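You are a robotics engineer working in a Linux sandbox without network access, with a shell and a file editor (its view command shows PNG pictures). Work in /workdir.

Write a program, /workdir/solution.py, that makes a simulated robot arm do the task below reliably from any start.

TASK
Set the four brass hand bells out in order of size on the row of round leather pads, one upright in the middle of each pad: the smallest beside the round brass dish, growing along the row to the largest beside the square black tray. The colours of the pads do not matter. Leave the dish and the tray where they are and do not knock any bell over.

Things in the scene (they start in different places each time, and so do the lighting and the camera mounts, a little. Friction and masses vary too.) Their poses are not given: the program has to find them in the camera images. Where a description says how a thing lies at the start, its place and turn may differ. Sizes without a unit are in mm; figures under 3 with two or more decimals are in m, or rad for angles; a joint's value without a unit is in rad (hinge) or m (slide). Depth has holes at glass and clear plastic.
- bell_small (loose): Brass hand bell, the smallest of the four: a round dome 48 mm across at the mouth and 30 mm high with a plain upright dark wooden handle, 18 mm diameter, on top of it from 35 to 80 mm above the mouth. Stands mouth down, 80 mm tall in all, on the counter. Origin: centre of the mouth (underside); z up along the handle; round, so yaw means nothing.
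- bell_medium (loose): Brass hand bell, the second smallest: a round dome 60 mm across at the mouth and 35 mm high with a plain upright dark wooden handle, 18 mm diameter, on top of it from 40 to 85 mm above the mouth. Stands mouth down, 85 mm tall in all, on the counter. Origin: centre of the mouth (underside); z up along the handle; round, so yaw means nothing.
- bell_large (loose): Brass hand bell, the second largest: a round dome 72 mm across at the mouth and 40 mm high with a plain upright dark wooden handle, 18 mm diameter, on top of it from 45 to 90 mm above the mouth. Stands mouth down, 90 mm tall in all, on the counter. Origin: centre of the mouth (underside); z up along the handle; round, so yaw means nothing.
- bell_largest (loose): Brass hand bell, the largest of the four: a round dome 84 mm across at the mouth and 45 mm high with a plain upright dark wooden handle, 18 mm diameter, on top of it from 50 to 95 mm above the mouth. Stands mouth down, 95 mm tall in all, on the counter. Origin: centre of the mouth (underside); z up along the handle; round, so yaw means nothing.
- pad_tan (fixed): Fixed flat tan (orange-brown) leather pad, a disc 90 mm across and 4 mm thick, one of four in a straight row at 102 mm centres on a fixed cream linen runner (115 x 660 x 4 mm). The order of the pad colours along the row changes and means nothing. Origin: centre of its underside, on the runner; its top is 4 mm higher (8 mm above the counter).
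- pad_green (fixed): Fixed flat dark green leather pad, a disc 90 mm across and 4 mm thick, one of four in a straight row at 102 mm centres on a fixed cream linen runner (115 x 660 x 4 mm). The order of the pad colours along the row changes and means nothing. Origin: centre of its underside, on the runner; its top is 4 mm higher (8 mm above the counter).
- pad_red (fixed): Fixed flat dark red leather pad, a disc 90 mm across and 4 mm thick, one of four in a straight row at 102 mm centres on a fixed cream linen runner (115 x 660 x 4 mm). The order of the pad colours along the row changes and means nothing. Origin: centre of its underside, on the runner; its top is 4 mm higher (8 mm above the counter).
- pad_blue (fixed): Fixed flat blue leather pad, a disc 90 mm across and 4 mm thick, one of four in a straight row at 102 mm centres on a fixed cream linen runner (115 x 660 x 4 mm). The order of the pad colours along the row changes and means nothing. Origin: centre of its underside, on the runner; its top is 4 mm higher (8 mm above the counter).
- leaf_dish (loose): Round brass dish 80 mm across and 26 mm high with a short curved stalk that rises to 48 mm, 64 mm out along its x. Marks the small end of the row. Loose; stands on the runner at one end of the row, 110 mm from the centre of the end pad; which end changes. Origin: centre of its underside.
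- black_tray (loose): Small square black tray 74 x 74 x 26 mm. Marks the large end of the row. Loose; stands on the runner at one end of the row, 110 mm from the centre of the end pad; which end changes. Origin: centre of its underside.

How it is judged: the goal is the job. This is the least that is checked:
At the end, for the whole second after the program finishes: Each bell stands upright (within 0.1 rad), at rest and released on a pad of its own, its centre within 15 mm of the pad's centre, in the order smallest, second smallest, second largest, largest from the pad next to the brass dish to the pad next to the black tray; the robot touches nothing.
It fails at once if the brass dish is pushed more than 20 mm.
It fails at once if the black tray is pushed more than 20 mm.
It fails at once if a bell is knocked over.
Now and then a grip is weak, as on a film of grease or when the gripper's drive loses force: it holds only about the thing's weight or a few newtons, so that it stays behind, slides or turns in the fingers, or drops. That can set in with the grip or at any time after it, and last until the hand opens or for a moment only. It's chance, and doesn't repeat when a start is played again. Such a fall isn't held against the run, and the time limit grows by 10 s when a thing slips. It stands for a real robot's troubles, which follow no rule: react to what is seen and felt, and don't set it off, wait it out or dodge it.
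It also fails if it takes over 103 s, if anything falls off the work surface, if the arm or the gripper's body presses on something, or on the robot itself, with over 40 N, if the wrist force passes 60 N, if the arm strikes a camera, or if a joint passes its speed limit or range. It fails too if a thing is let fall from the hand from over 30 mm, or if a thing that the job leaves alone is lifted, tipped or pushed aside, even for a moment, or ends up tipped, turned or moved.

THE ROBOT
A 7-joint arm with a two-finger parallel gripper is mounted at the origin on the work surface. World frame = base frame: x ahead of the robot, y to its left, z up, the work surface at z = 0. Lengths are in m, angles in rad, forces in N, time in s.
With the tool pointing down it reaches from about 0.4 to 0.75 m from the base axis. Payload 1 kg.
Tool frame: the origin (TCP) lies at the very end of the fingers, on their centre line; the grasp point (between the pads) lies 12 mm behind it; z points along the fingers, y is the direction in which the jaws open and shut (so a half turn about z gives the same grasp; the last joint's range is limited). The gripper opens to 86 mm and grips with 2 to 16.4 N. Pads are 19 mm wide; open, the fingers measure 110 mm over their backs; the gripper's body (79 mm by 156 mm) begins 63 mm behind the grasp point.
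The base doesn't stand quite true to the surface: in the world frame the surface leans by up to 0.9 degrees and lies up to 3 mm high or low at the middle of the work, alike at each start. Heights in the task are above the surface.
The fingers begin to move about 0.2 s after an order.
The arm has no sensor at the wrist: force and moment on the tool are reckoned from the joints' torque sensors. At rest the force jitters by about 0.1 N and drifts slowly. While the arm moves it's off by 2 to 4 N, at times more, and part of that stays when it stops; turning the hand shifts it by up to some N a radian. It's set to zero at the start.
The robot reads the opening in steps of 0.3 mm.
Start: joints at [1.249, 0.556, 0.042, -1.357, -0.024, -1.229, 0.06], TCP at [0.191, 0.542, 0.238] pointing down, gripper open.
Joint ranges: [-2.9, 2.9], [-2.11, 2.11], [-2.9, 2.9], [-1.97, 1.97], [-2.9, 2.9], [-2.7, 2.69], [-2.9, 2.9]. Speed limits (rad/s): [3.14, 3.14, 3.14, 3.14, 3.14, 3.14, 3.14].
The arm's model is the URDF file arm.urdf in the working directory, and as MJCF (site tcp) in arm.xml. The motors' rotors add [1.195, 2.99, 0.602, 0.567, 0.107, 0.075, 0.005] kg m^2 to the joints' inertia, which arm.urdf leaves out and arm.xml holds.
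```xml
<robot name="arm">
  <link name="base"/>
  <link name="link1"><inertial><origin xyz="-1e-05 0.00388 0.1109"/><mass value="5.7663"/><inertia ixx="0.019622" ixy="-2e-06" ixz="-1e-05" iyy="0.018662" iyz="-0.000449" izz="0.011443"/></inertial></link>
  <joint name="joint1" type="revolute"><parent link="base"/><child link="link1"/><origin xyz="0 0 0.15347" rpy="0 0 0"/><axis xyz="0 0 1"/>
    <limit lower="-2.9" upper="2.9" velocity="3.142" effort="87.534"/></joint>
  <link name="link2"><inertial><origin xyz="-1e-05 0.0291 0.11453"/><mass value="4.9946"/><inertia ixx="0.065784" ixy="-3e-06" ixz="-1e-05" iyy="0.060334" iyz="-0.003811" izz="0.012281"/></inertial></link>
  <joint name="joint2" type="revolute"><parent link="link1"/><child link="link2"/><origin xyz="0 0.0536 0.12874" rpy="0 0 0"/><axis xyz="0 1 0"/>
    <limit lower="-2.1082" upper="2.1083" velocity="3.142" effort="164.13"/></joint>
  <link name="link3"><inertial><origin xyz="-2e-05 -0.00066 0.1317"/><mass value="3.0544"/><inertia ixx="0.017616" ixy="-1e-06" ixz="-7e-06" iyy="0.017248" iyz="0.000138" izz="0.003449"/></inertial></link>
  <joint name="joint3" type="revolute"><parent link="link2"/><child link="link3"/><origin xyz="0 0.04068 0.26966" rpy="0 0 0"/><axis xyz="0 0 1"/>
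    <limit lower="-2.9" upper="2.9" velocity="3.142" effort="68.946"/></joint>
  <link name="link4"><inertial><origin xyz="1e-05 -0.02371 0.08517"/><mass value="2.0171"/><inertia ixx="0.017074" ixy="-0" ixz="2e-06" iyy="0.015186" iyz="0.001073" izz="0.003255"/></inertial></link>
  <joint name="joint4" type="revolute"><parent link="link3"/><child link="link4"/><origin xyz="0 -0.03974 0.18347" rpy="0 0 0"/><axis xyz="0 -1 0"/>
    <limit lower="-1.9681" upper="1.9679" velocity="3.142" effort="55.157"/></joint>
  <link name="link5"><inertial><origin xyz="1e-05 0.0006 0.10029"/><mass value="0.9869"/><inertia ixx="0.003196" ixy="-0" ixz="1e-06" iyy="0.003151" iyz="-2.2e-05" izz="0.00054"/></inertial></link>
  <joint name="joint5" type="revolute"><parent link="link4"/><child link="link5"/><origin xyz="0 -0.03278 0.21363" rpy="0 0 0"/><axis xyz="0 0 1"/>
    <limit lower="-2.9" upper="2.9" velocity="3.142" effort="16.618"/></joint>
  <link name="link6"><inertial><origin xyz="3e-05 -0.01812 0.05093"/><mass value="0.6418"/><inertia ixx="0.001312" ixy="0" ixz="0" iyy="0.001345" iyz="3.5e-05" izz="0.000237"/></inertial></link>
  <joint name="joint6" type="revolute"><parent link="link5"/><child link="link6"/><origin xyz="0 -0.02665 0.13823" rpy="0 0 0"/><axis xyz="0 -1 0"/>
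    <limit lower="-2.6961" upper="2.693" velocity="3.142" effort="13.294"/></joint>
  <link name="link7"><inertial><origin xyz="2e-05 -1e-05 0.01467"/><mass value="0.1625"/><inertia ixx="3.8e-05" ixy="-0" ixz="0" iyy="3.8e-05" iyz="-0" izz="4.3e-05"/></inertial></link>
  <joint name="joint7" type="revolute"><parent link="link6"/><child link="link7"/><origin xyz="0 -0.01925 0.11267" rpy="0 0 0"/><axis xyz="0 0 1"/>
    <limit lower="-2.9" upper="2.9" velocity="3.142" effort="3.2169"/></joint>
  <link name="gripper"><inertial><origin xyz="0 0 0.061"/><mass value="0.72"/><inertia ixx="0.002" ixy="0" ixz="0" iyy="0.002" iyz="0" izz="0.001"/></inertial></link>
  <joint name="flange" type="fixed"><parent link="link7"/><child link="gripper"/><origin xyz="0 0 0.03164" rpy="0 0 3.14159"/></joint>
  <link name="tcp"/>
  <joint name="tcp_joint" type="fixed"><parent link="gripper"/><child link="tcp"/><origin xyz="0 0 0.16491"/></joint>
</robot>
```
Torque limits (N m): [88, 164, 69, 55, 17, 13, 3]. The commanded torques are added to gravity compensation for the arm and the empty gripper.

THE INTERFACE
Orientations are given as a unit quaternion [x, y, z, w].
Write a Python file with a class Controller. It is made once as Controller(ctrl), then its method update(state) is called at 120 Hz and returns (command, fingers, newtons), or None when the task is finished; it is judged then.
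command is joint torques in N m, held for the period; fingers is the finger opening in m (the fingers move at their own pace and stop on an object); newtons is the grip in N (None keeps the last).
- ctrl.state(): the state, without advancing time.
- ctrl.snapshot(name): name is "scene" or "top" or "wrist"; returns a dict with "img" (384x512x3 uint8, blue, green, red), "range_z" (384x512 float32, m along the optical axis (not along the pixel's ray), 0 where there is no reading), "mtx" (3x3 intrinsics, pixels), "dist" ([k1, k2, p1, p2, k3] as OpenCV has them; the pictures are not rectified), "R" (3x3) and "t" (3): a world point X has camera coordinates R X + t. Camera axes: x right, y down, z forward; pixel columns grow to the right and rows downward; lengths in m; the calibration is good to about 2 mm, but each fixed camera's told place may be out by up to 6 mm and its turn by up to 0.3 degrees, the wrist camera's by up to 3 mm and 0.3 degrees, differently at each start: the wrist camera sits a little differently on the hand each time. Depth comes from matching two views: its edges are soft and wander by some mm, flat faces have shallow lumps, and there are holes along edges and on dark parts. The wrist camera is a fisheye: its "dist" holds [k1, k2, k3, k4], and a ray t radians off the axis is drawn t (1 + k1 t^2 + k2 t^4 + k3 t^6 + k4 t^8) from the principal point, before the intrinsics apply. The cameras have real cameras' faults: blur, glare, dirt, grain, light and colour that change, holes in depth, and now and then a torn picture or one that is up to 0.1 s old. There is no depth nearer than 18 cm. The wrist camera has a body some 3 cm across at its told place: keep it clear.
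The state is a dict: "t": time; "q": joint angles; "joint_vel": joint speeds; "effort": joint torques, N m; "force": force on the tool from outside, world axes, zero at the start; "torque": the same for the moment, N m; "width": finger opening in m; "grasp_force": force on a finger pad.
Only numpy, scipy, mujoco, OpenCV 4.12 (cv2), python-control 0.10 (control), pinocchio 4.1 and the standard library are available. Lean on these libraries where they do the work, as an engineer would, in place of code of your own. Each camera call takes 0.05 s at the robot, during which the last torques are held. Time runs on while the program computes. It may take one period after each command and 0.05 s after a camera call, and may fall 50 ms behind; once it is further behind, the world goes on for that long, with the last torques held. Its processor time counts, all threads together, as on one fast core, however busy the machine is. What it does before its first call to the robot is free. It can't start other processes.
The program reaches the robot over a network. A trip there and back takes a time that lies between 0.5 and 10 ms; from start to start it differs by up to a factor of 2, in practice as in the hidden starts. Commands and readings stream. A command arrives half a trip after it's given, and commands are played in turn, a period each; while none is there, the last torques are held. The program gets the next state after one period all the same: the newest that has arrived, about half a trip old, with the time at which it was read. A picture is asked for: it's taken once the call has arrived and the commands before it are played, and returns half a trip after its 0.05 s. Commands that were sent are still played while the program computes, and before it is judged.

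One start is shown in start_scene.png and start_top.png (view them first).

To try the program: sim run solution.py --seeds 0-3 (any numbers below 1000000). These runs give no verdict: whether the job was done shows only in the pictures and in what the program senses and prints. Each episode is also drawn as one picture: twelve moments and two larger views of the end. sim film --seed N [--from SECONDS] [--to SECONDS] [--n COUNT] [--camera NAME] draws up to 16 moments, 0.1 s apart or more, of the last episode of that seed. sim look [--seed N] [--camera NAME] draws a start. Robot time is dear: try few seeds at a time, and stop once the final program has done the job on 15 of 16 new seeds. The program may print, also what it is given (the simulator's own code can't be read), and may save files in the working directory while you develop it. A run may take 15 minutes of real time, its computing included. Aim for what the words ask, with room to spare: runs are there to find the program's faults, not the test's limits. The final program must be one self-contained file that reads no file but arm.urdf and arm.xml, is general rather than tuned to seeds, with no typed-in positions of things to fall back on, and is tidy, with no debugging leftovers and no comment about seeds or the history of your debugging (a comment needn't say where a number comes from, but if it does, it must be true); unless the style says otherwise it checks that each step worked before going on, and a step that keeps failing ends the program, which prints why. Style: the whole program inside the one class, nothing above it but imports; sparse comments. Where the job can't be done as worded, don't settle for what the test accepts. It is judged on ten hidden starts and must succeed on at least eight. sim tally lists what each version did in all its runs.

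```bash
cd /workdir; ls -la; cat arm.xml; sim --help; nproc
```

View /workdir/start_scene.png

View /workdir/start_top.png

```text
total 464
drwxr-xr-x  3 agent agent   4096 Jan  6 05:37 .
drwxr-xr-x 23 root  root    4096 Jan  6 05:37 ..
-rw-r--r--  1 agent agent   3485 Jan  1  1970 arm.urdf
-rw-r--r--  1 agent agent   2420 Jan  1  1970 arm.xml
drwxr-xr-x  2 agent agent   4096 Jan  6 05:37 pics
-rw-r--r--  1 agent agent 257748 Jan  1  1970 start_scene.png
-rw-r--r--  1 agent agent 195773 Jan  1  1970 start_top.png
<mujoco model="arm">
  <compiler angle="radian" eulerseq="XYZ"/>
  <worldbody>
    <body name="link1" pos="0 0 0.15347" euler="0 0 0">
      <joint name="joint1" axis="0 0 1" range="-2.9 2.9" armature="1.2"/>
      <inertial pos="-1e-05 0.00388 0.1109" mass="5.7663" fullinertia="0.019622 0.018662 0.011443 -2e-06 -1e-05 -0.000449"/>
      <body name="link2" pos="0 0.0536 0.12874" euler="0 0 0">
        <joint name="joint2" axis="0 1 0" range="-2.1082 2.1083" armature="2.99"/>
        <inertial pos="-1e-05 0.0291 0.11453" mass="4.9946" fullinertia="0.065784 0.060334 0.012281 -3e-06 -1e-05 -0.003811"/>
        <body name="link3" pos="0 0.04068 0.26966" euler="0 0 0">
          <joint name="joint3" axis="0 0 1" range="-2.9 2.9" armature="0.602"/>
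          <inertial pos="-2e-05 -0.00066 0.1317" mass="3.0544" fullinertia="0.017616 0.017248 0.003449 -1e-06 -7e-06 0.000138"/>
          <body name="link4" pos="0 -0.03974 0.18347" euler="0 0 0">
            <joint name="joint4" axis="0 -1 0" range="-1.9681 1.9679" armature="0.567"/>
            <inertial pos="1e-05 -0.02371 0.08517" mass="2.0171" fullinertia="0.017074 0.015186 0.003255 -0 2e-06 0.001073"/>
            <body name="link5" pos="0 -0.03278 0.21363" euler="0 0 0">
              <joint name="joint5" axis="0 0 1" range="-2.9 2.9" armature="0.107"/>
              <inertial pos="1e-05 0.0006 0.10029" mass="0.9869" fullinertia="0.003196 0.003151 0.00054 -0 1e-06 -2.2e-05"/>
              <body name="link6" pos="0 -0.02665 0.13823" euler="0 0 0">
                <joint name="joint6" axis="0 -1 0" range="-2.6961 2.693" armature="0.075"/>
                <inertial pos="3e-05 -0.01812 0.05093" mass="0.6418" fullinertia="0.001312 0.001345 0.000237 0 0 3.5e-05"/>
                <body name="link7" pos="0 -0.01925 0.11267" euler="0 0 0">
                  <joint name="joint7" axis="0 0 1" range="-2.9 2.9" armature="0.00458"/>
                  <inertial pos="2e-05 -1e-05 0.01467" mass="0.1625" fullinertia="3.8e-05 3.8e-05 4.3e-05 -0 0 -0"/>
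                  <body name="gripper" pos="0 0 0.03164" euler="0 0 3.14159">
                    <inertial pos="0 0 0.061" mass="0.72" diaginertia="0.002 0.002 0.001"/>
                    <site name="tcp" pos="0 0 0.16491"/>
                  </body>
                </body>
              </body>
            </body>
          </body>
        </body>
      </body>
    </body>
  </worldbody>
</mujoco>usage: sim [-h] {run,look,film,tally} ...

positional arguments:
  {run,look,film,tally}

options:
  -h, --help            show this help message and exit
4
```

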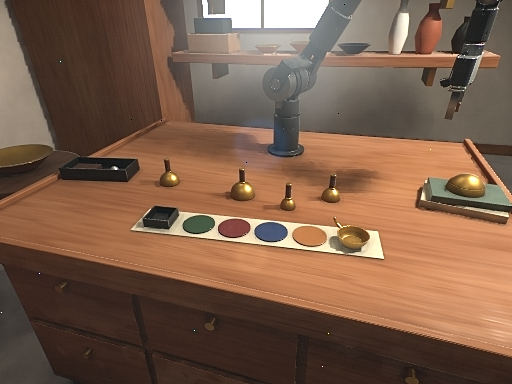

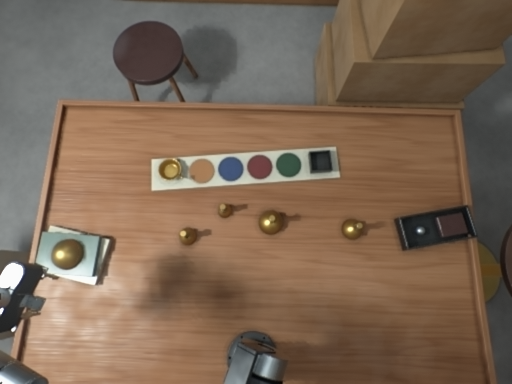

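```bash
cd /workdir; for c in run look film tally; do sim $c --help; done; for s in 1 2 3 4 5 6; do sim look --seed $s --camera top; done; sim look --seed 1 --camera wrist; ls pics; python3 -c "import matplotlib; print(matplotlib.__version__)"; python3 --version
```

```text
usage: sim run [-h] [--seeds SEEDS] [--film] program

positional arguments:
  program

options:
  -h, --help     show this help message and exit
  --seeds SEEDS
  --film
usage: sim look [-h] [--seed SEED] [--camera CAMERA]

options:
  -h, --help       show this help message and exit
  --seed SEED
  --camera CAMERA
usage: sim film [-h] [--seed SEED] [--from START] [--to STOP] [--n N]
                [--camera CAMERA]

options:
  -h, --help       show this help message and exit
  --seed SEED
  --from START
  --to STOP
  --n N
  --camera CAMERA
usage: sim tally [-h] [program]

positional arguments:
  program

options:
  -h, --help  show this help message and exit
picture: /workdir/pics/look_1.png
picture: /workdir/pics/look_2.png
picture: /workdir/pics/look_3.png
picture: /workdir/pics/look_4.png
picture: /workdir/pics/look_5.png
picture: /workdir/pics/look_6.png
picture: /workdir/pics/look_7.png
look_1.png
look_2.png
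look_3.png
look_4.png
look_5.png
look_6.png
look_7.png
3.11.2
Python 3.13.15
```

```bash
cd /workdir; python3 -c "
import cv2,numpy as np
ims=[cv2.imread(f'pics/look_{i}.png') for i in range(1,8)]
print([i.shape for i in ims])
cv2.imwrite('m.png',np.vstack([np.hstack(ims[:3]),np.hstack(ims[3:6])]))"
```

View /workdir/m.png

View /workdir/pics/look_7.png

```text
[(384, 512, 3), (384, 512, 3), (384, 512, 3), (384, 512, 3), (384, 512, 3), (384, 512, 3), (384, 512, 3)]
```

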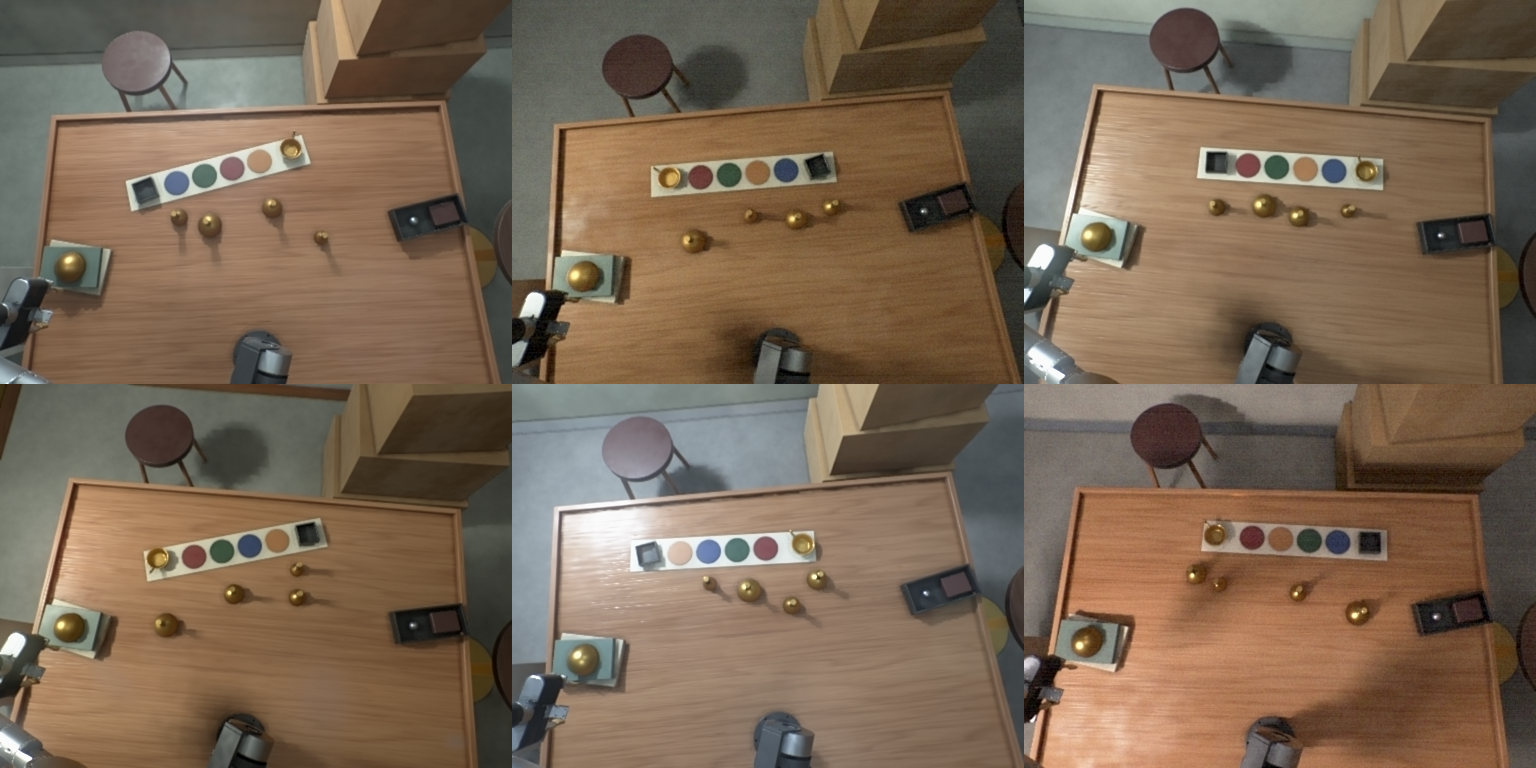

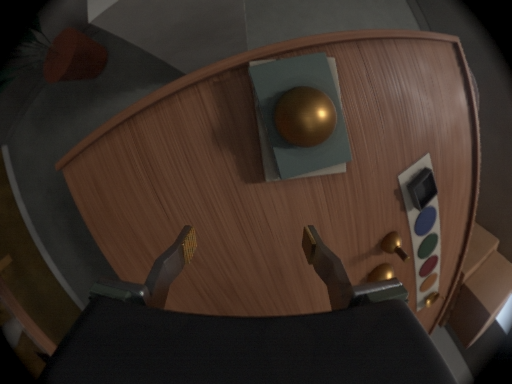

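```bash
cd /workdir; mkdir -p data; cat > probe.py <<'E'
import numpy as np, mujoco, pickle, time, os
from scipy.spatial.transform import Rotation as Rot
class Controller:
    def __init__(s, ctrl):
        s.ctrl=ctrl
        s.m=mujoco.MjModel.from_xml_path('arm.xml'); s.d=mujoco.MjData(s.m)
        s.st=ctrl.state(); s.qd=np.array(s.st['q']); s.vd=np.zeros(7); s.ad=np.zeros(7); s.I=np.zeros(7)
        s.w=0.086; s.log=[]; s.snaps=[]; s.g=s.run(); s.q0=s.qd.copy()
    def fk(s,q):
        s.d.qpos[:]=q; mujoco.mj_kinematics(s.m,s.d); mujoco.mj_comPos(s.m,s.d)
        return s.d.site_xpos[0].copy(), s.d.site_xmat[0].reshape(3,3).copy()
    def ik(s,p,R,q):
        q=q.copy(); J=np.zeros((6,7))
        for i in range(100):
            pp,RR=s.fk(q); e=np.r_[p-pp,Rot.from_matrix(R@RR.T).as_rotvec()]
            mujoco.mj_jacSite(s.m,s.d,J[:3],J[3:],0)
            A=np.vstack([J,[0,0,1,0,0,0,0]]); e=np.r_[e,-q[2]]
            dq=np.linalg.solve(A.T@A+1e-4*np.eye(7),A.T@e); q+=dq*min(1,0.3/np.abs(dq).max())
        return q
    def move(s,q1,T):
        q0=s.qd.copy(); t0=s.st['t']
        while True:
            u=min(1,(s.st['t']-t0)/T)
            s.qd=q0+(q1-q0)*(10*u**3-15*u**4+6*u**5); s.vd=(q1-q0)*30*u*u*(1-u)**2/T; s.ad=(q1-q0)*(60*u-180*u*u+120*u**3)/T/T
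            yield
            if u>=1: break
    def wait(s,T):
        t0=s.st['t']
        while s.st['t']-t0<T: yield
    def snap(s,n):
        r=s.ctrl.snapshot(n); r['name']=n; r['st']=s.st; s.snaps.append(r)
        yield from s.wait(0.15)
    def run(s):
        yield from s.wait(0.2)
        for n in ['top','scene','top','scene','wrist']: yield from s.snap(n)
        p,R0=s.fk(s.qd); print(p,R0)
        for p in [(0.45,0.2,0.2),(0.45,0,0.2),(0.45,-0.2,0.2),(0.58,-0.1,0.16),(0.58,0.1,0.16)]:
            R=Rot.from_rotvec([0,0,np.arctan2(p[1],p[0])-1.2]).as_matrix()@R0
            q=s.ik(np.array(p),R,s.qd); print(q.round(2))
            yield from s.move(q,1.5); yield from s.wait(0.6); yield from s.snap('wrist')
        s.w=0.0
        yield from s.wait(1.5); yield from s.snap('wrist')
        pickle.dump((s.log,s.snaps),open('data/p%d.pkl'%len(os.listdir('data')),'wb'))
    def update(s,st):
        s.st=st
        try: next(s.g)
        except StopIteration: return None
        q=np.array(st['q']); v=np.array(st['joint_vel'])
        s.fk(q); mujoco.mj_crb(s.m,s.d); M=np.zeros((7,7)); mujoco.mj_fullM(s.m,M,s.d.qM)
        e=s.qd-q; w=20
        s.I+=e*w**3*0.2/120
        tau=M@(s.ad+w*w*e+2*w*0.9*(s.vd-v)+s.I)
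        s.log.append(dict(st,qd=s.qd,vd=s.vd,tau=tau))
        return tau,s.w,10
E
python3 -c "import mujoco; print(mujoco.__version__); help(mujoco.mj_fullM)"; time sim run probe.py --seeds 0
```

```text
3.10.0
Help on built-in function mj_fullM in module mujoco._functions:

mj_fullM(...) method of pybind11_builtins.pybind11_detail_function_record_v1_system_libcpp_abi1 instance
    mj_fullM(m: mujoco._structs.MjModel, d: mujoco._structs.MjData, dst: typing.Annotated[numpy.typing.NDArray[numpy.float64], "[m, n]", "flags.writeable", "flags.c_contiguous"]) -> None

    Convert sparse inertia matrix into full (i.e. dense) matrix.

seed 0: stopped at 0.00 s: the program stopped with an error, or used up its computing time (0.0 s)
  peaks (forces smoothed over 0.04 s; joint_speed as a share of its limit): {'wrist_N': 0.0, 'joint_speed': 0.0}
  printed:
    Traceback (most recent call last):
      File "/workdir/probe.py", line 49, in update
        s.fk(q); mujoco.mj_crb(s.m,s.d); M=np.zeros((7,7)); mujoco.mj_fullM(s.m,M,s.d.qM)
                                                            ~~~~~~~~~~~~~~~^^^^^^^^^^^^^^
    TypeError: mj_fullM(): incompatible function arguments. The following argument types are supported:
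        1. (m: mujoco._structs.MjModel, d: mujoco._structs.MjData, dst: typing.Annotated[numpy.typing.NDArray[numpy.float64], "[m, n]", "flags.writeable", "flags.c_contiguous"]) -> None
    
    Invoked with: <mujoco._structs.MjModel object at 0x7f2214f196f0>, array([[0., 0., 0., 0., 0., 0., 0.],
           [0., 0., 0., 0., 0., 0., 0.],
           [0., 0., 0., 0., 0., 0., 0.],
           [0., 0., 0., 0., 0., 0., 0.],
           [0., 0., 0., 0., 0., 0., 0.],
           [0., 0., 0., 0., 0., 0., 0.],
           [0., 0., 0., 0., 0., 0., 0.]]), array([0., 0., 0., 0., 0., 0., 0., 0., 0., 0., 0., 0., 0., 0., 0., 0., 0.,
           0., 0., 0., 0., 0., 0., 0., 0., 0., 0., 0.])
1 run

real	0m0.526s
user	0m0.020s
sys	0m0.004s
```

```bash
cd /workdir; sed -i 's/mj_fullM(s.m,M,s.d.qM)/mj_fullM(s.m,s.d,M)/' probe.py; time sim run probe.py --seeds 0; ls data pics
```

```text
seed 0: ran (15.3 s)
  peaks (forces smoothed over 0.04 s; joint_speed as a share of its limit): {'wrist_N': 1.38, 'joint_speed': 0.31}
  printed:
    [0.1884525  0.53851377 0.22932924] [[ 0.33152179  0.94340889 -0.00854235]
     [ 0.94324122 -0.33162505 -0.01791171]
     [-0.01973093 -0.00211937 -0.99980308]]
    [ 0.47  0.45  0.   -1.66  0.   -1.05  0.01]
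    [ 0.05  0.37  0.   -1.79  0.   -1.    0.02]
    [-0.37  0.45  0.   -1.66  0.   -1.05  0.01]
    [-0.13  0.68  0.   -1.38  0.   -1.1   0.01]
    [ 0.21  0.68 -0.   -1.38  0.   -1.1   0.01]
seed 0 drawn, picture: /workdir/pics/film_2_0.png
1 run
data:
p0.pkl

pics:
film_2_0.png
look_1.png
look_2.png
look_3.png
look_4.png
look_5.png
look_6.png
look_7.png

real	0m8.953s
user	0m0.018s
sys	0m0.009s
```

```bash
cd /workdir; cat > an.py <<'E'
import pickle,numpy as np,cv2,sys,matplotlib; matplotlib.use('Agg'); import matplotlib.pyplot as plt
np.set_printoptions(precision=4,suppress=True,linewidth=150)
log,snaps=pickle.load(open('data/p0.pkl','rb'))
L={k:np.array([l[k] for l in log]) for k in log[0]}
f,a=plt.subplots(7,3,figsize=(18,14))
for j in range(7):
    a[j,0].plot(L['t'],L['qd'][:,j]-L['q'][:,j]); a[j,1].plot(L['t'],L['tau'][:,j]); a[j,2].plot(L['t'],L['joint_vel'][:,j],L['t'],L['vd'][:,j])
plt.tight_layout();plt.savefig('m.png',dpi=80)
from probe import Controller
class C:
    def state(s): return log[0]
c=Controller(C())
for s in snaps:
    print(s['name'],s['mtx'].ravel(),s['dist'],-s['R'].T@s['t'],s['R'][2])
    if s['name']=='wrist':
        p,R=c.fk(s['st']['q']); print('  ',R.T@(-s['R'].T@s['t']-p),(R.T@s['R'].T).ravel())
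def dz(s):
    z=s['range_z']; lo,hi=np.percentile(z[z>0],[1,80]); o=cv2.applyColorMap(np.clip((z-lo)/(hi-lo)*255,0,255).astype(np.uint8),cv2.COLORMAP_TURBO); o[z==0]=0; return o
sel=[0,1,6,8]
cv2.imwrite('m2.png',np.vstack([np.hstack([snaps[i]['img'] for i in sel]),np.hstack([dz(snaps[i]) for i in sel]),np.hstack([snaps[i]['img'] for i in [5,7,9,10]])]))
print(L['width'][-200::10],L['grasp_force'][-200::10],np.diff(L['t'])[:60])
E
python3 an.py
```

View /workdir/m.png

View /workdir/m2.png

```text
top [340.704   0.    255.5     0.    340.704 191.5     0.      0.      1.   ] [-0.05  0.06  0.    0.    0.  ] [ 0.2656 -0.0113  1.1482] [ 0.2301 -0.0075 -0.9731]
scene [330.72   0.   251.74   0.   330.72 197.9    0.     0.     1.  ] [0.05 0.   0.   0.   0.  ] [1.3098 0.2637 0.5571] [-0.802  -0.2703 -0.5326]
top [340.704   0.    255.5     0.    340.704 191.5     0.      0.      1.   ] [-0.05  0.06  0.    0.    0.  ] [ 0.2656 -0.0113  1.1482] [ 0.2301 -0.0075 -0.9731]
scene [330.72   0.   251.74   0.   330.72 197.9    0.     0.     1.  ] [0.05 0.   0.   0.   0.  ] [1.3098 0.2637 0.5571] [-0.802  -0.2703 -0.5326]
wrist [212.116   0.    252.668   0.    212.38  190.9     0.      0.      1.   ] [-0.0184 -0.0012 -0.0013  0.    ] [0.2191 0.6194 0.3743] [-0.1109 -0.3103 -0.9441]
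   [ 0.0836  0.0017 -0.1464] [ 0.0011 -0.9503 -0.3114  1.      0.0011  0.0002  0.0001 -0.3114  0.9503]
wrist [212.116   0.    252.668   0.    212.38  190.9     0.      0.      1.   ] [-0.0184 -0.0012 -0.0013  0.    ] [0.5285 0.2357 0.3446] [-0.2976 -0.1421 -0.9441]
   [ 0.0836  0.0017 -0.1464] [ 0.0011 -0.9503 -0.3114  1.      0.0011  0.0002  0.0001 -0.3114  0.9503]
wrist [212.116   0.    252.668   0.    212.38  190.9     0.      0.      1.   ] [-0.0184 -0.0012 -0.0013  0.    ] [0.5363 0.0006 0.3447] [-0.3293 -0.011  -0.9442]
   [ 0.0836  0.0017 -0.1464] [ 0.0011 -0.9503 -0.3114  1.      0.0011  0.0002  0.0001 -0.3114  0.9503]
wrist [212.116   0.    252.668   0.    212.38  190.9     0.      0.      1.   ] [-0.0184 -0.0012 -0.0013  0.    ] [ 0.5296 -0.2339  0.3446] [-0.3058  0.126  -0.9437]
   [ 0.0836  0.0017 -0.1464] [ 0.0011 -0.9503 -0.3114  1.      0.0011  0.0002  0.0001 -0.3114  0.9503]
wrist [212.116   0.    252.668   0.    212.38  190.9     0.      0.      1.   ] [-0.0184 -0.0012 -0.0013  0.    ] [ 0.6656 -0.1133  0.3045] [-0.327   0.05   -0.9437]
   [ 0.0836  0.0017 -0.1464] [ 0.0011 -0.9503 -0.3114  1.      0.001   0.0002  0.0001 -0.3114  0.9503]
wrist [212.116   0.    252.668   0.    212.38  190.9     0.      0.      1.   ] [-0.0184 -0.0012 -0.0013  0.    ] [0.6651 0.1151 0.3047] [-0.3247 -0.0631 -0.9437]
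   [ 0.0836  0.0017 -0.1464] [ 0.0011 -0.9503 -0.3114  1.      0.0011  0.0002  0.0001 -0.3114  0.9503]
wrist [212.116   0.    252.668   0.    212.38  190.9     0.      0.      1.   ] [-0.0184 -0.0012 -0.0013  0.    ] [0.6652 0.1152 0.3048] [-0.324  -0.0664 -0.9437]
   [ 0.0836  0.0017 -0.1464] [ 0.0011 -0.9503 -0.3114  1.      0.0011  0.0002  0.0001 -0.3114  0.9503]
[0.0854 0.0854 0.0854 0.0854 0.0792 0.0657 0.051  0.0358 0.0206 0.0059 0.0011 0.0006 0.0006 0.0006 0.0006 0.0006 0.0006 0.0006 0.0006 0.0006] [0. 0. 0. 0. 0. 0. 0. 0. 0. 0. 0. 0. 0. 0. 0. 0. 0. 0. 0. 0.] [0.0083 0.0084 0.0083 0.0083 0.0084 0.0083 0.0083 0.0084 0.0083 0.0083 0.0084 0.0083 0.0083 0.0084 0.0083 0.0083 0.0084 0.0083 0.0083 0.0084 0.0083
 0.0083 0.0084 0.0083 0.0583 0.0084 0.0083 0.0083 0.0084 0.0083 0.0083 0.0084 0.0083 0.0083 0.0084 0.0083 0.0083 0.0584 0.0083 0.0083 0.0084 0.0083
 0.0083 0.0084 0.0083 0.0083 0.0084 0.0083 0.0083 0.0084 0.0583 0.0083 0.0084 0.0083 0.0083 0.0084 0.0083 0.0083 0.0084 0.0083]
```

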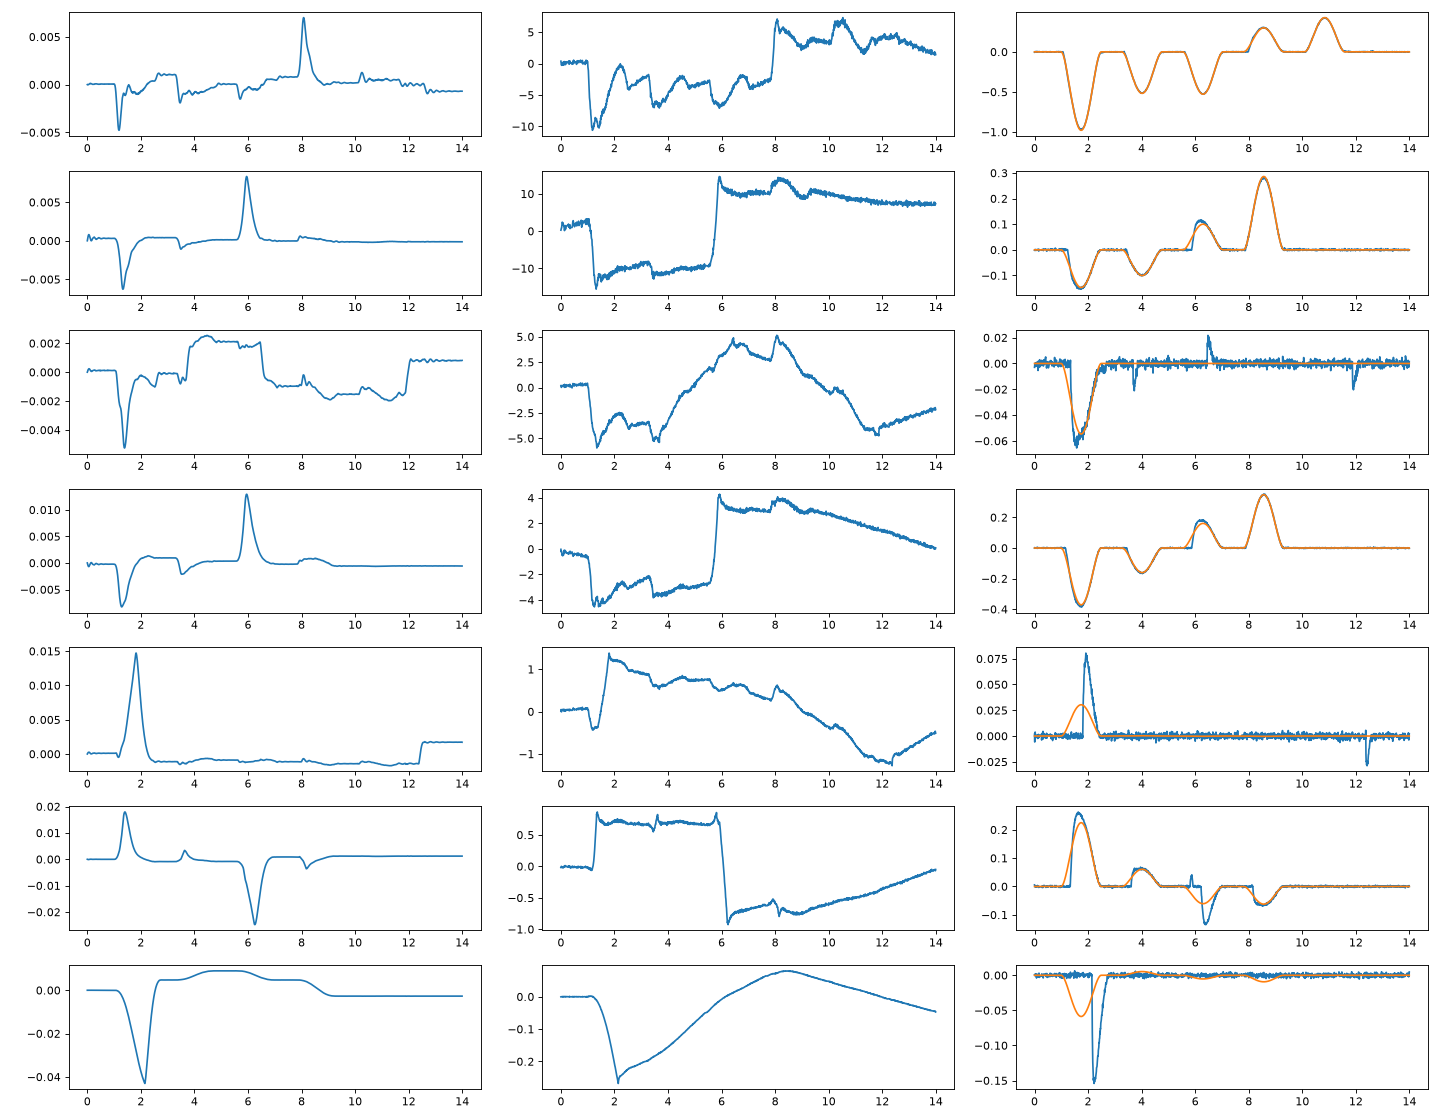

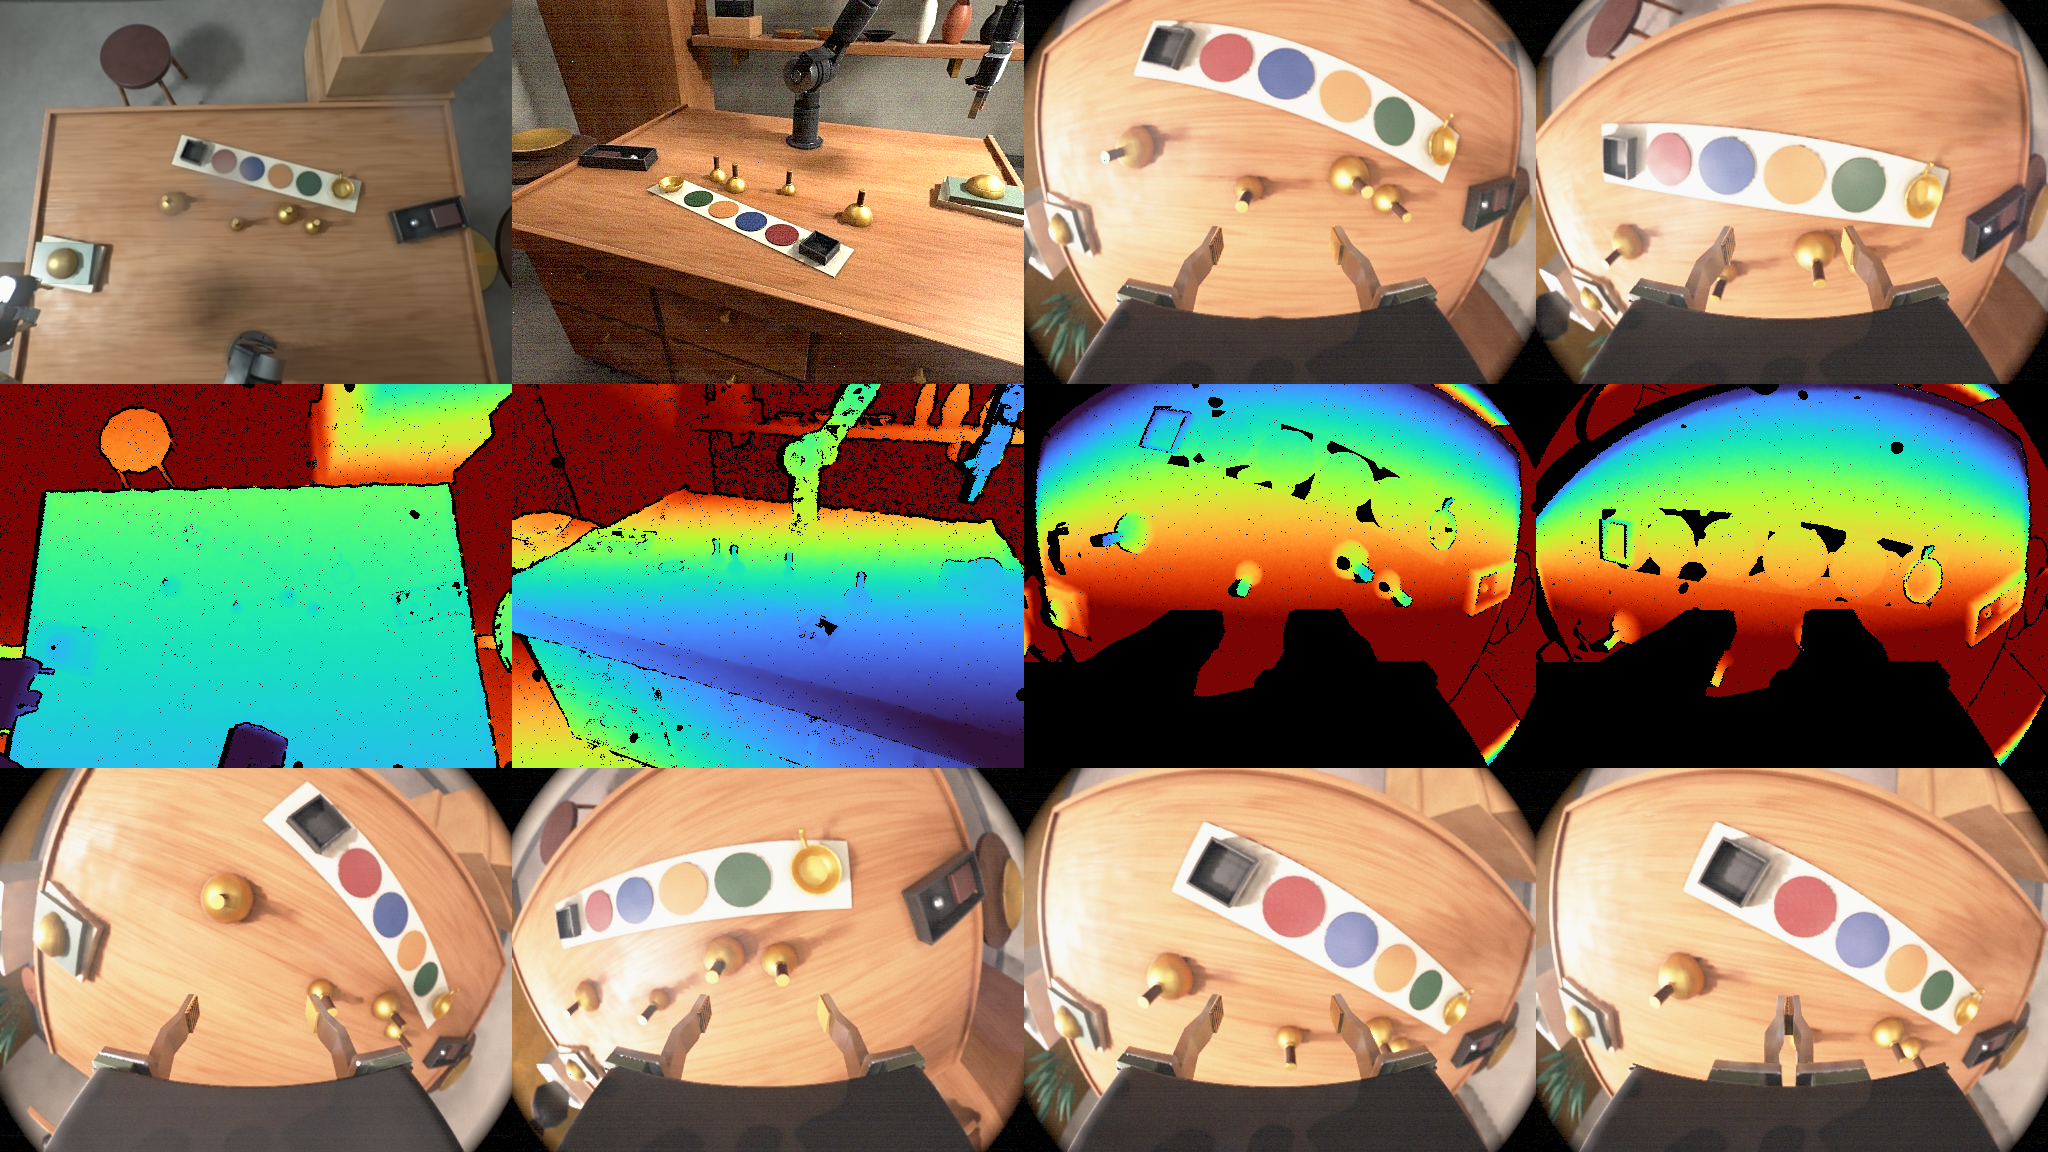

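```bash
cd /workdir; cat > geo.py <<'E'
import pickle,numpy as np,cv2,sys,matplotlib; matplotlib.use('Agg'); import matplotlib.pyplot as plt
np.set_printoptions(precision=4,suppress=True,linewidth=150)
def cloud(s):
    u,v=np.meshgrid(np.arange(512.),np.arange(384.)); px=np.stack([u,v],-1).reshape(-1,1,2)
    K=np.array(s['mtx'],float);D=np.array(s['dist'],float)
    n=cv2.fisheye.undistortPoints(px,K,D[:4]) if s['name']=='wrist' else cv2.undistortPoints(px,K,D)
    n=np.c_[n.reshape(-1,2),np.ones(len(n))]; z=s['range_z'].ravel(); ok=(z>0)&(np.abs(n).max(1)<4)
    return ((n*z[:,None])[ok]-s['t'])@s['R'], s['img'].reshape(-1,3)[ok]
def plane(P):
    Q=P[(P[:,0]>.2)&(P[:,0]<.75)&(abs(P[:,1])<.4)&(abs(P[:,2])<.03)]
    A=np.c_[Q[:,:2]-[.5,0],np.ones(len(Q))]; k=np.ones(len(Q),bool)
    for th in [.01,.005,.003,.003,.003]:
        c=np.linalg.lstsq(A[k],Q[k,2],rcond=None)[0]; r=Q[:,2]-A@c; k=abs(r)<th
    return c,r[k].std()
if __name__=='__main__':
  log,snaps=pickle.load(open('data/p0.pkl','rb'))
  print(log[0])
  f,a=plt.subplots(4,2,figsize=(20,18))
  for ax,i in zip(a.ravel(),[0,1,4,5,6,7,8,9]):
    P,C=cloud(snaps[i]); c,sd=plane(P); print(snaps[i]['name'],c,sd)
    h=P[:,2]-np.c_[P[:,:2]-[.5,0],np.ones(len(P))]@c
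    k=(P[:,0]>.25)&(P[:,0]<.8)&(abs(P[:,1])<.5); o=np.argsort(h[k])
    ax.scatter(P[k,1][o],P[k,0][o],c=np.sign(h[k][o])*np.sqrt(abs(h[k][o])),s=6,vmin=-.08,vmax=.31,cmap='turbo'); ax.set_xlim(.5,-.5); ax.set_ylim(.25,.8); ax.set_aspect(1); ax.grid()
  plt.tight_layout();plt.savefig('m.png',dpi=90)
E
python3 geo.py
```

View /workdir/m.png

```text
{'t': 0.0, 'q': array([ 1.2486,  0.5661,  0.0437, -1.3663, -0.0215, -1.2293,  0.0603]), 'joint_vel': array([-0.0036, -0.0015, -0.003 , -0.0001,  0.0017,  0.0056,  0.0005]), 'effort': array([  0.0275, -29.4341,  -1.6905,   9.4988,  -0.6258,  -0.0371,   0.0674]), 'force': array([0., 0., 0.]), 'torque': array([-0.0017, -0.0011, -0.0025]), 'grasp_force': 0.0, 'width': 0.08544600000000001, 'qd': array([ 1.2486,  0.5661,  0.0437, -1.3663, -0.0215, -1.2293,  0.0603]), 'vd': array([0., 0., 0., 0., 0., 0., 0.]), 'tau': array([ 0.3736,  0.2577,  0.1889, -0.0298,  0.0165, -0.0181, -0.0004])}
top [ 0.0067 -0.0035 -0.0001] 0.0016364545558592107
scene [-0.0023 -0.0009  0.0043] 0.0014858987881448606
wrist [-0.0008 -0.0036 -0.0006] 0.0011121838169662489
wrist [ 0.0007 -0.001   0.0003] 0.0010138891796139732
wrist [ 0.0026 -0.      0.0012] 0.0010496381646219323
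wrist [ 0.0045 -0.0001  0.0022] 0.0010669765520093244
wrist [0.0029 0.0002 0.0017] 0.000980165018203095
wrist [ 0.0016 -0.0004  0.0009] 0.0009793587234805876
```

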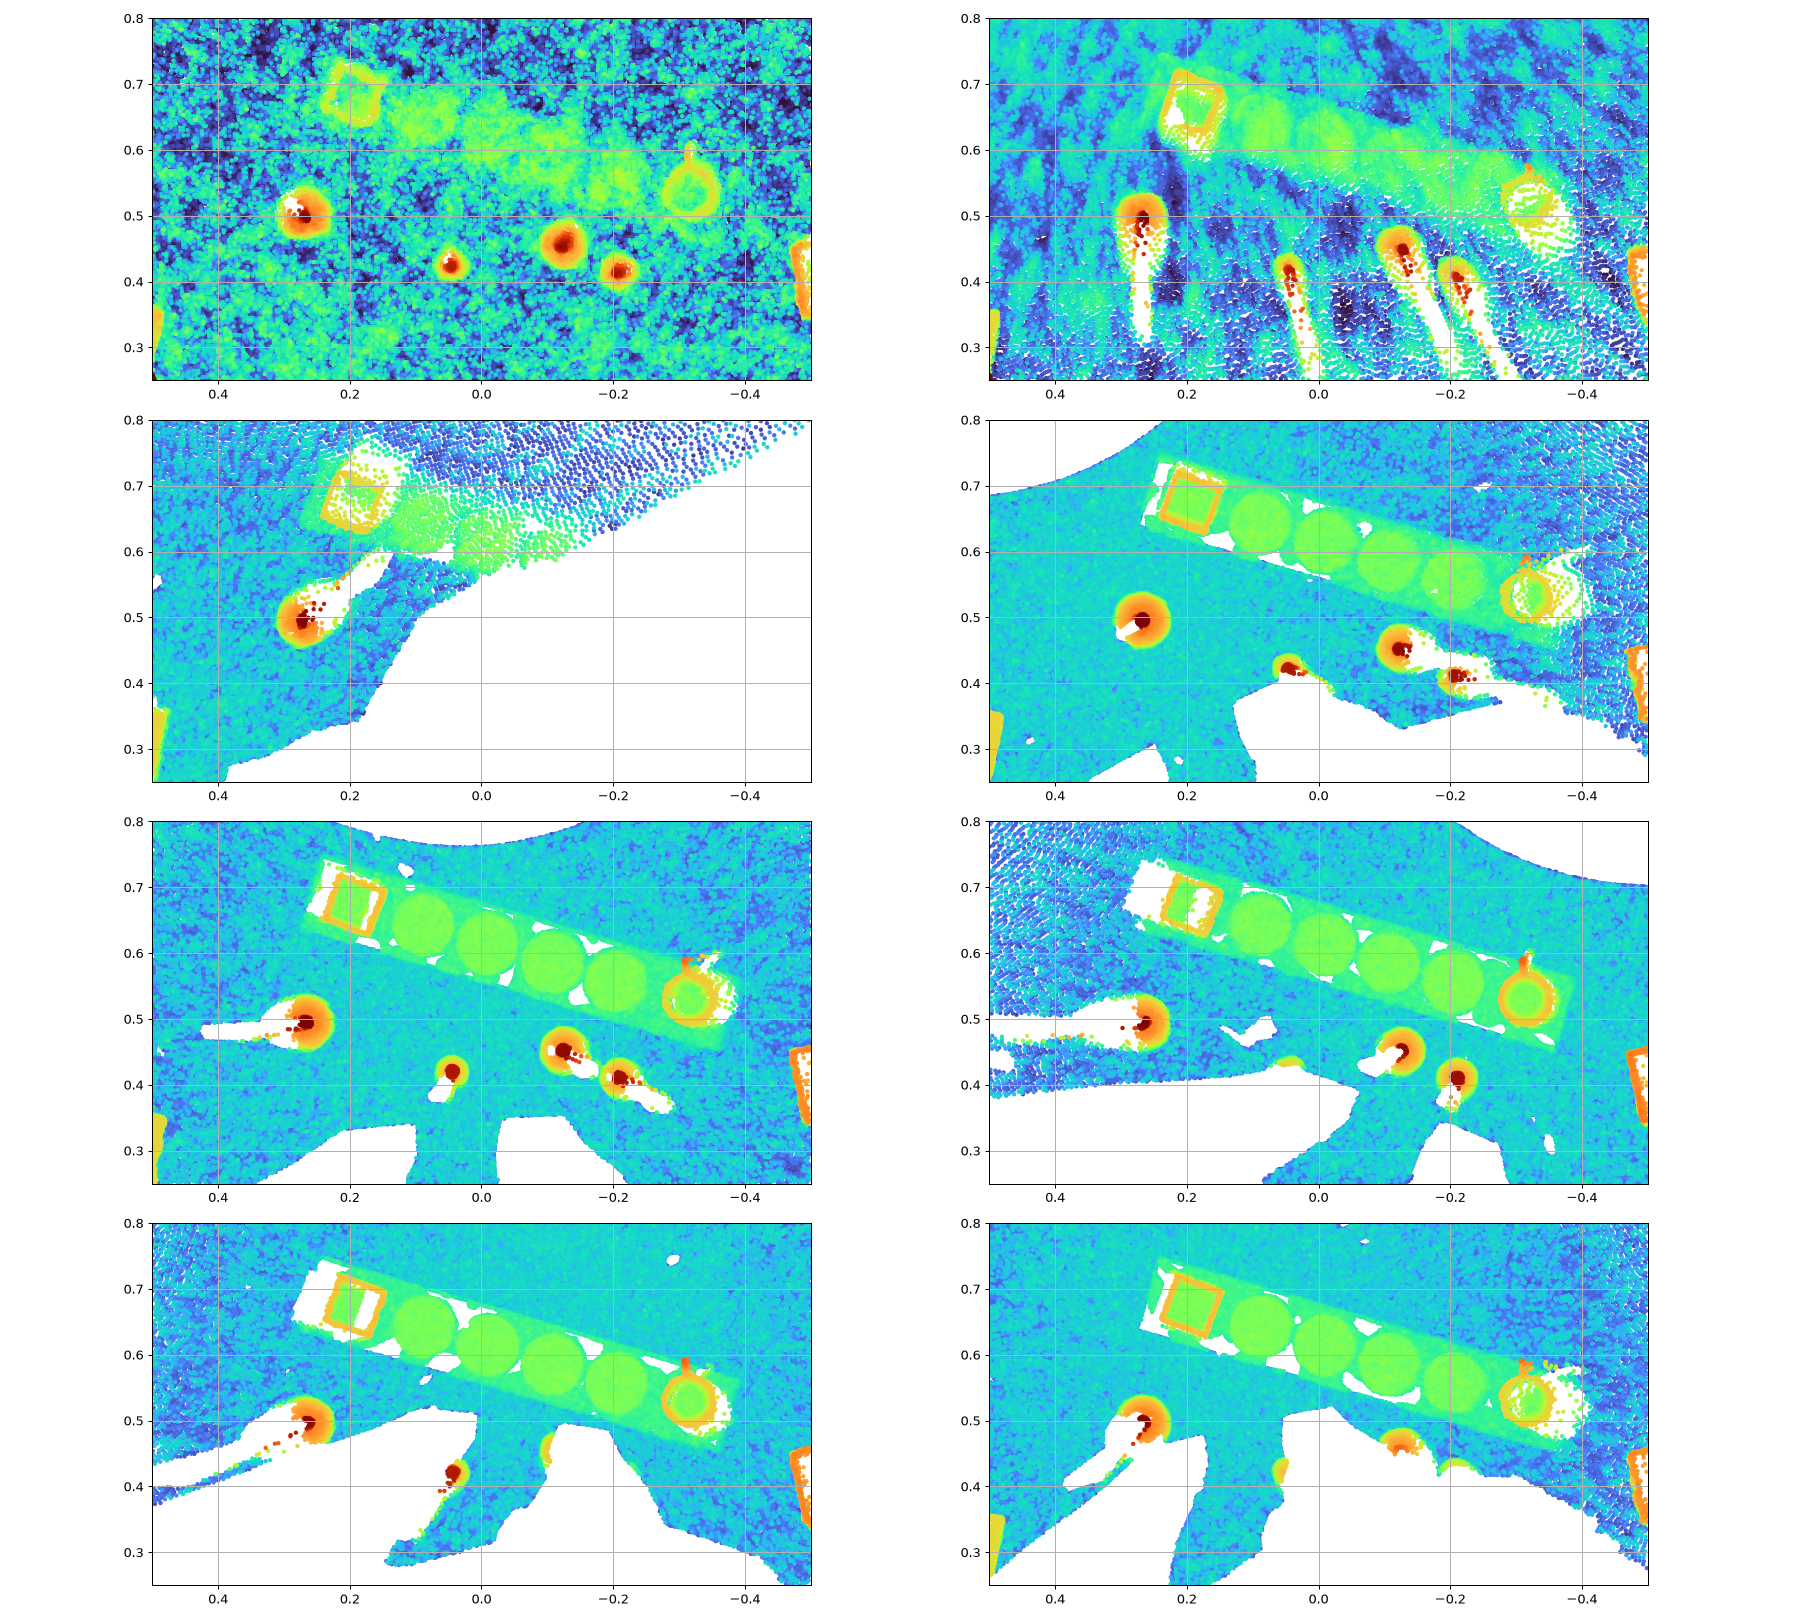

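```bash
cd /workdir; cat > kin.py <<'E'
import numpy as np,pickle
from probe import *
from scipy.optimize import minimize
log,snaps=pickle.load(open('data/p0.pkl','rb'))
class C:
    def state(s): return log[0]
c=Controller(C())
R0=np.diag([1.,-1,-1])
for q3 in [-1.2,-.9,-.6,-.3,0,.3,.6,.9,1.2]:
  for z in [0.058]:
    def con(x):
        q=np.array([0,x[0],q3,-1.92,x[1],x[2],0]); p,R=c.fk(q); return [p[2]-z,R[0,2],R[1,2]]
    from scipy.optimize import fsolve
    x=fsolve(con,[.6,0,-.7]); q=np.array([0,x[0],q3,-1.92,x[1],x[2],0]);p,R=c.fk(q); print(q3,z,q.round(2),np.hypot(*p[:2]).round(3))
L={k:np.array([l[k] for l in log]) for k in log[0]}
import matplotlib; matplotlib.use('Agg'); import matplotlib.pyplot as plt
plt.figure(figsize=(14,5));plt.plot(L['t'],L['force']);plt.grid();plt.savefig('m.png')
E
python3 kin.py
cat > probe2.py <<'E'
import pickle,os
class Controller:
    def __init__(s,ctrl): s.c=ctrl
    def update(s,st):
        S=[dict(s.c.snapshot(n),name=n) for n in ['top','top','scene','wrist']]
        pickle.dump((st,S),open('data/s%d.pkl'%len([f for f in os.listdir('data') if f[0]=='s']),'wb')); print(st['q'])
E
for s in 1 2 3 4 5 6 7 8 9 10 11 12; do sim run probe2.py --seeds $s | grep -A1 printed | tail -1; done
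```

View /workdir/m.png

```text
-1.2 0.058 [ 0.    1.16 -1.2  -1.92  1.27 -1.11  0.  ] 0.364
-0.9 0.058 [ 0.    0.92 -0.9  -1.92  0.99 -0.83  0.  ] 0.376
-0.6 0.058 [ 0.    0.75 -0.6  -1.92  0.66 -0.68  0.  ] 0.399
-0.3 0.058 [ 0.    0.65 -0.3  -1.92  0.32 -0.61  0.  ] 0.429
0 0.058 [ 0.    0.61  0.   -1.92 -0.   -0.62  0.  ] 0.462
0.3 0.058 [ 0.    0.6   0.3  -1.92 -0.27 -0.66  0.  ] 0.494
0.6 0.058 [ 0.    0.63  0.6  -1.92 -0.51 -0.75  0.  ] 0.522
0.9 0.058 [ 0.    0.7   0.9  -1.92 -0.72 -0.88  0.  ] 0.545
1.2 0.058 [ 0.    0.83  1.2  -1.92 -0.91 -1.07  0.  ] 0.563
    [ 1.24859699  0.56609604  0.04367134 -1.36635328 -0.02150263 -1.2292409
    [ 1.24860532  0.56609626  0.04367532 -1.3663477  -0.02150937 -1.22923593
    [ 1.24859932  0.56609514  0.04366913 -1.3663484  -0.02149429 -1.22924417
    [ 1.24859845  0.56609631  0.04367357 -1.36634343 -0.02150134 -1.22924459
    [ 1.24859978  0.56608974  0.04367196 -1.36635785 -0.02150016 -1.22925238
    [ 1.24859023  0.56608872  0.04367174 -1.36635106 -0.02151143 -1.229237
    [ 1.2485925   0.56609652  0.04367042 -1.36636023 -0.02150129 -1.22925037
    [ 1.24859738  0.56609226  0.0436607  -1.36634421 -0.02149705 -1.22923507
    [ 1.24860483  0.56608731  0.0436816  -1.36633664 -0.02151112 -1.22924006
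    [ 1.24859691  0.56610249  0.04367188 -1.36634392 -0.02149957 -1.2292493
    [ 1.24860447  0.56609394  0.04366316 -1.36636407 -0.02149941 -1.22923572
    [ 1.2486023   0.56609646  0.04366854 -1.36635135 -0.02149885 -1.22924267
```

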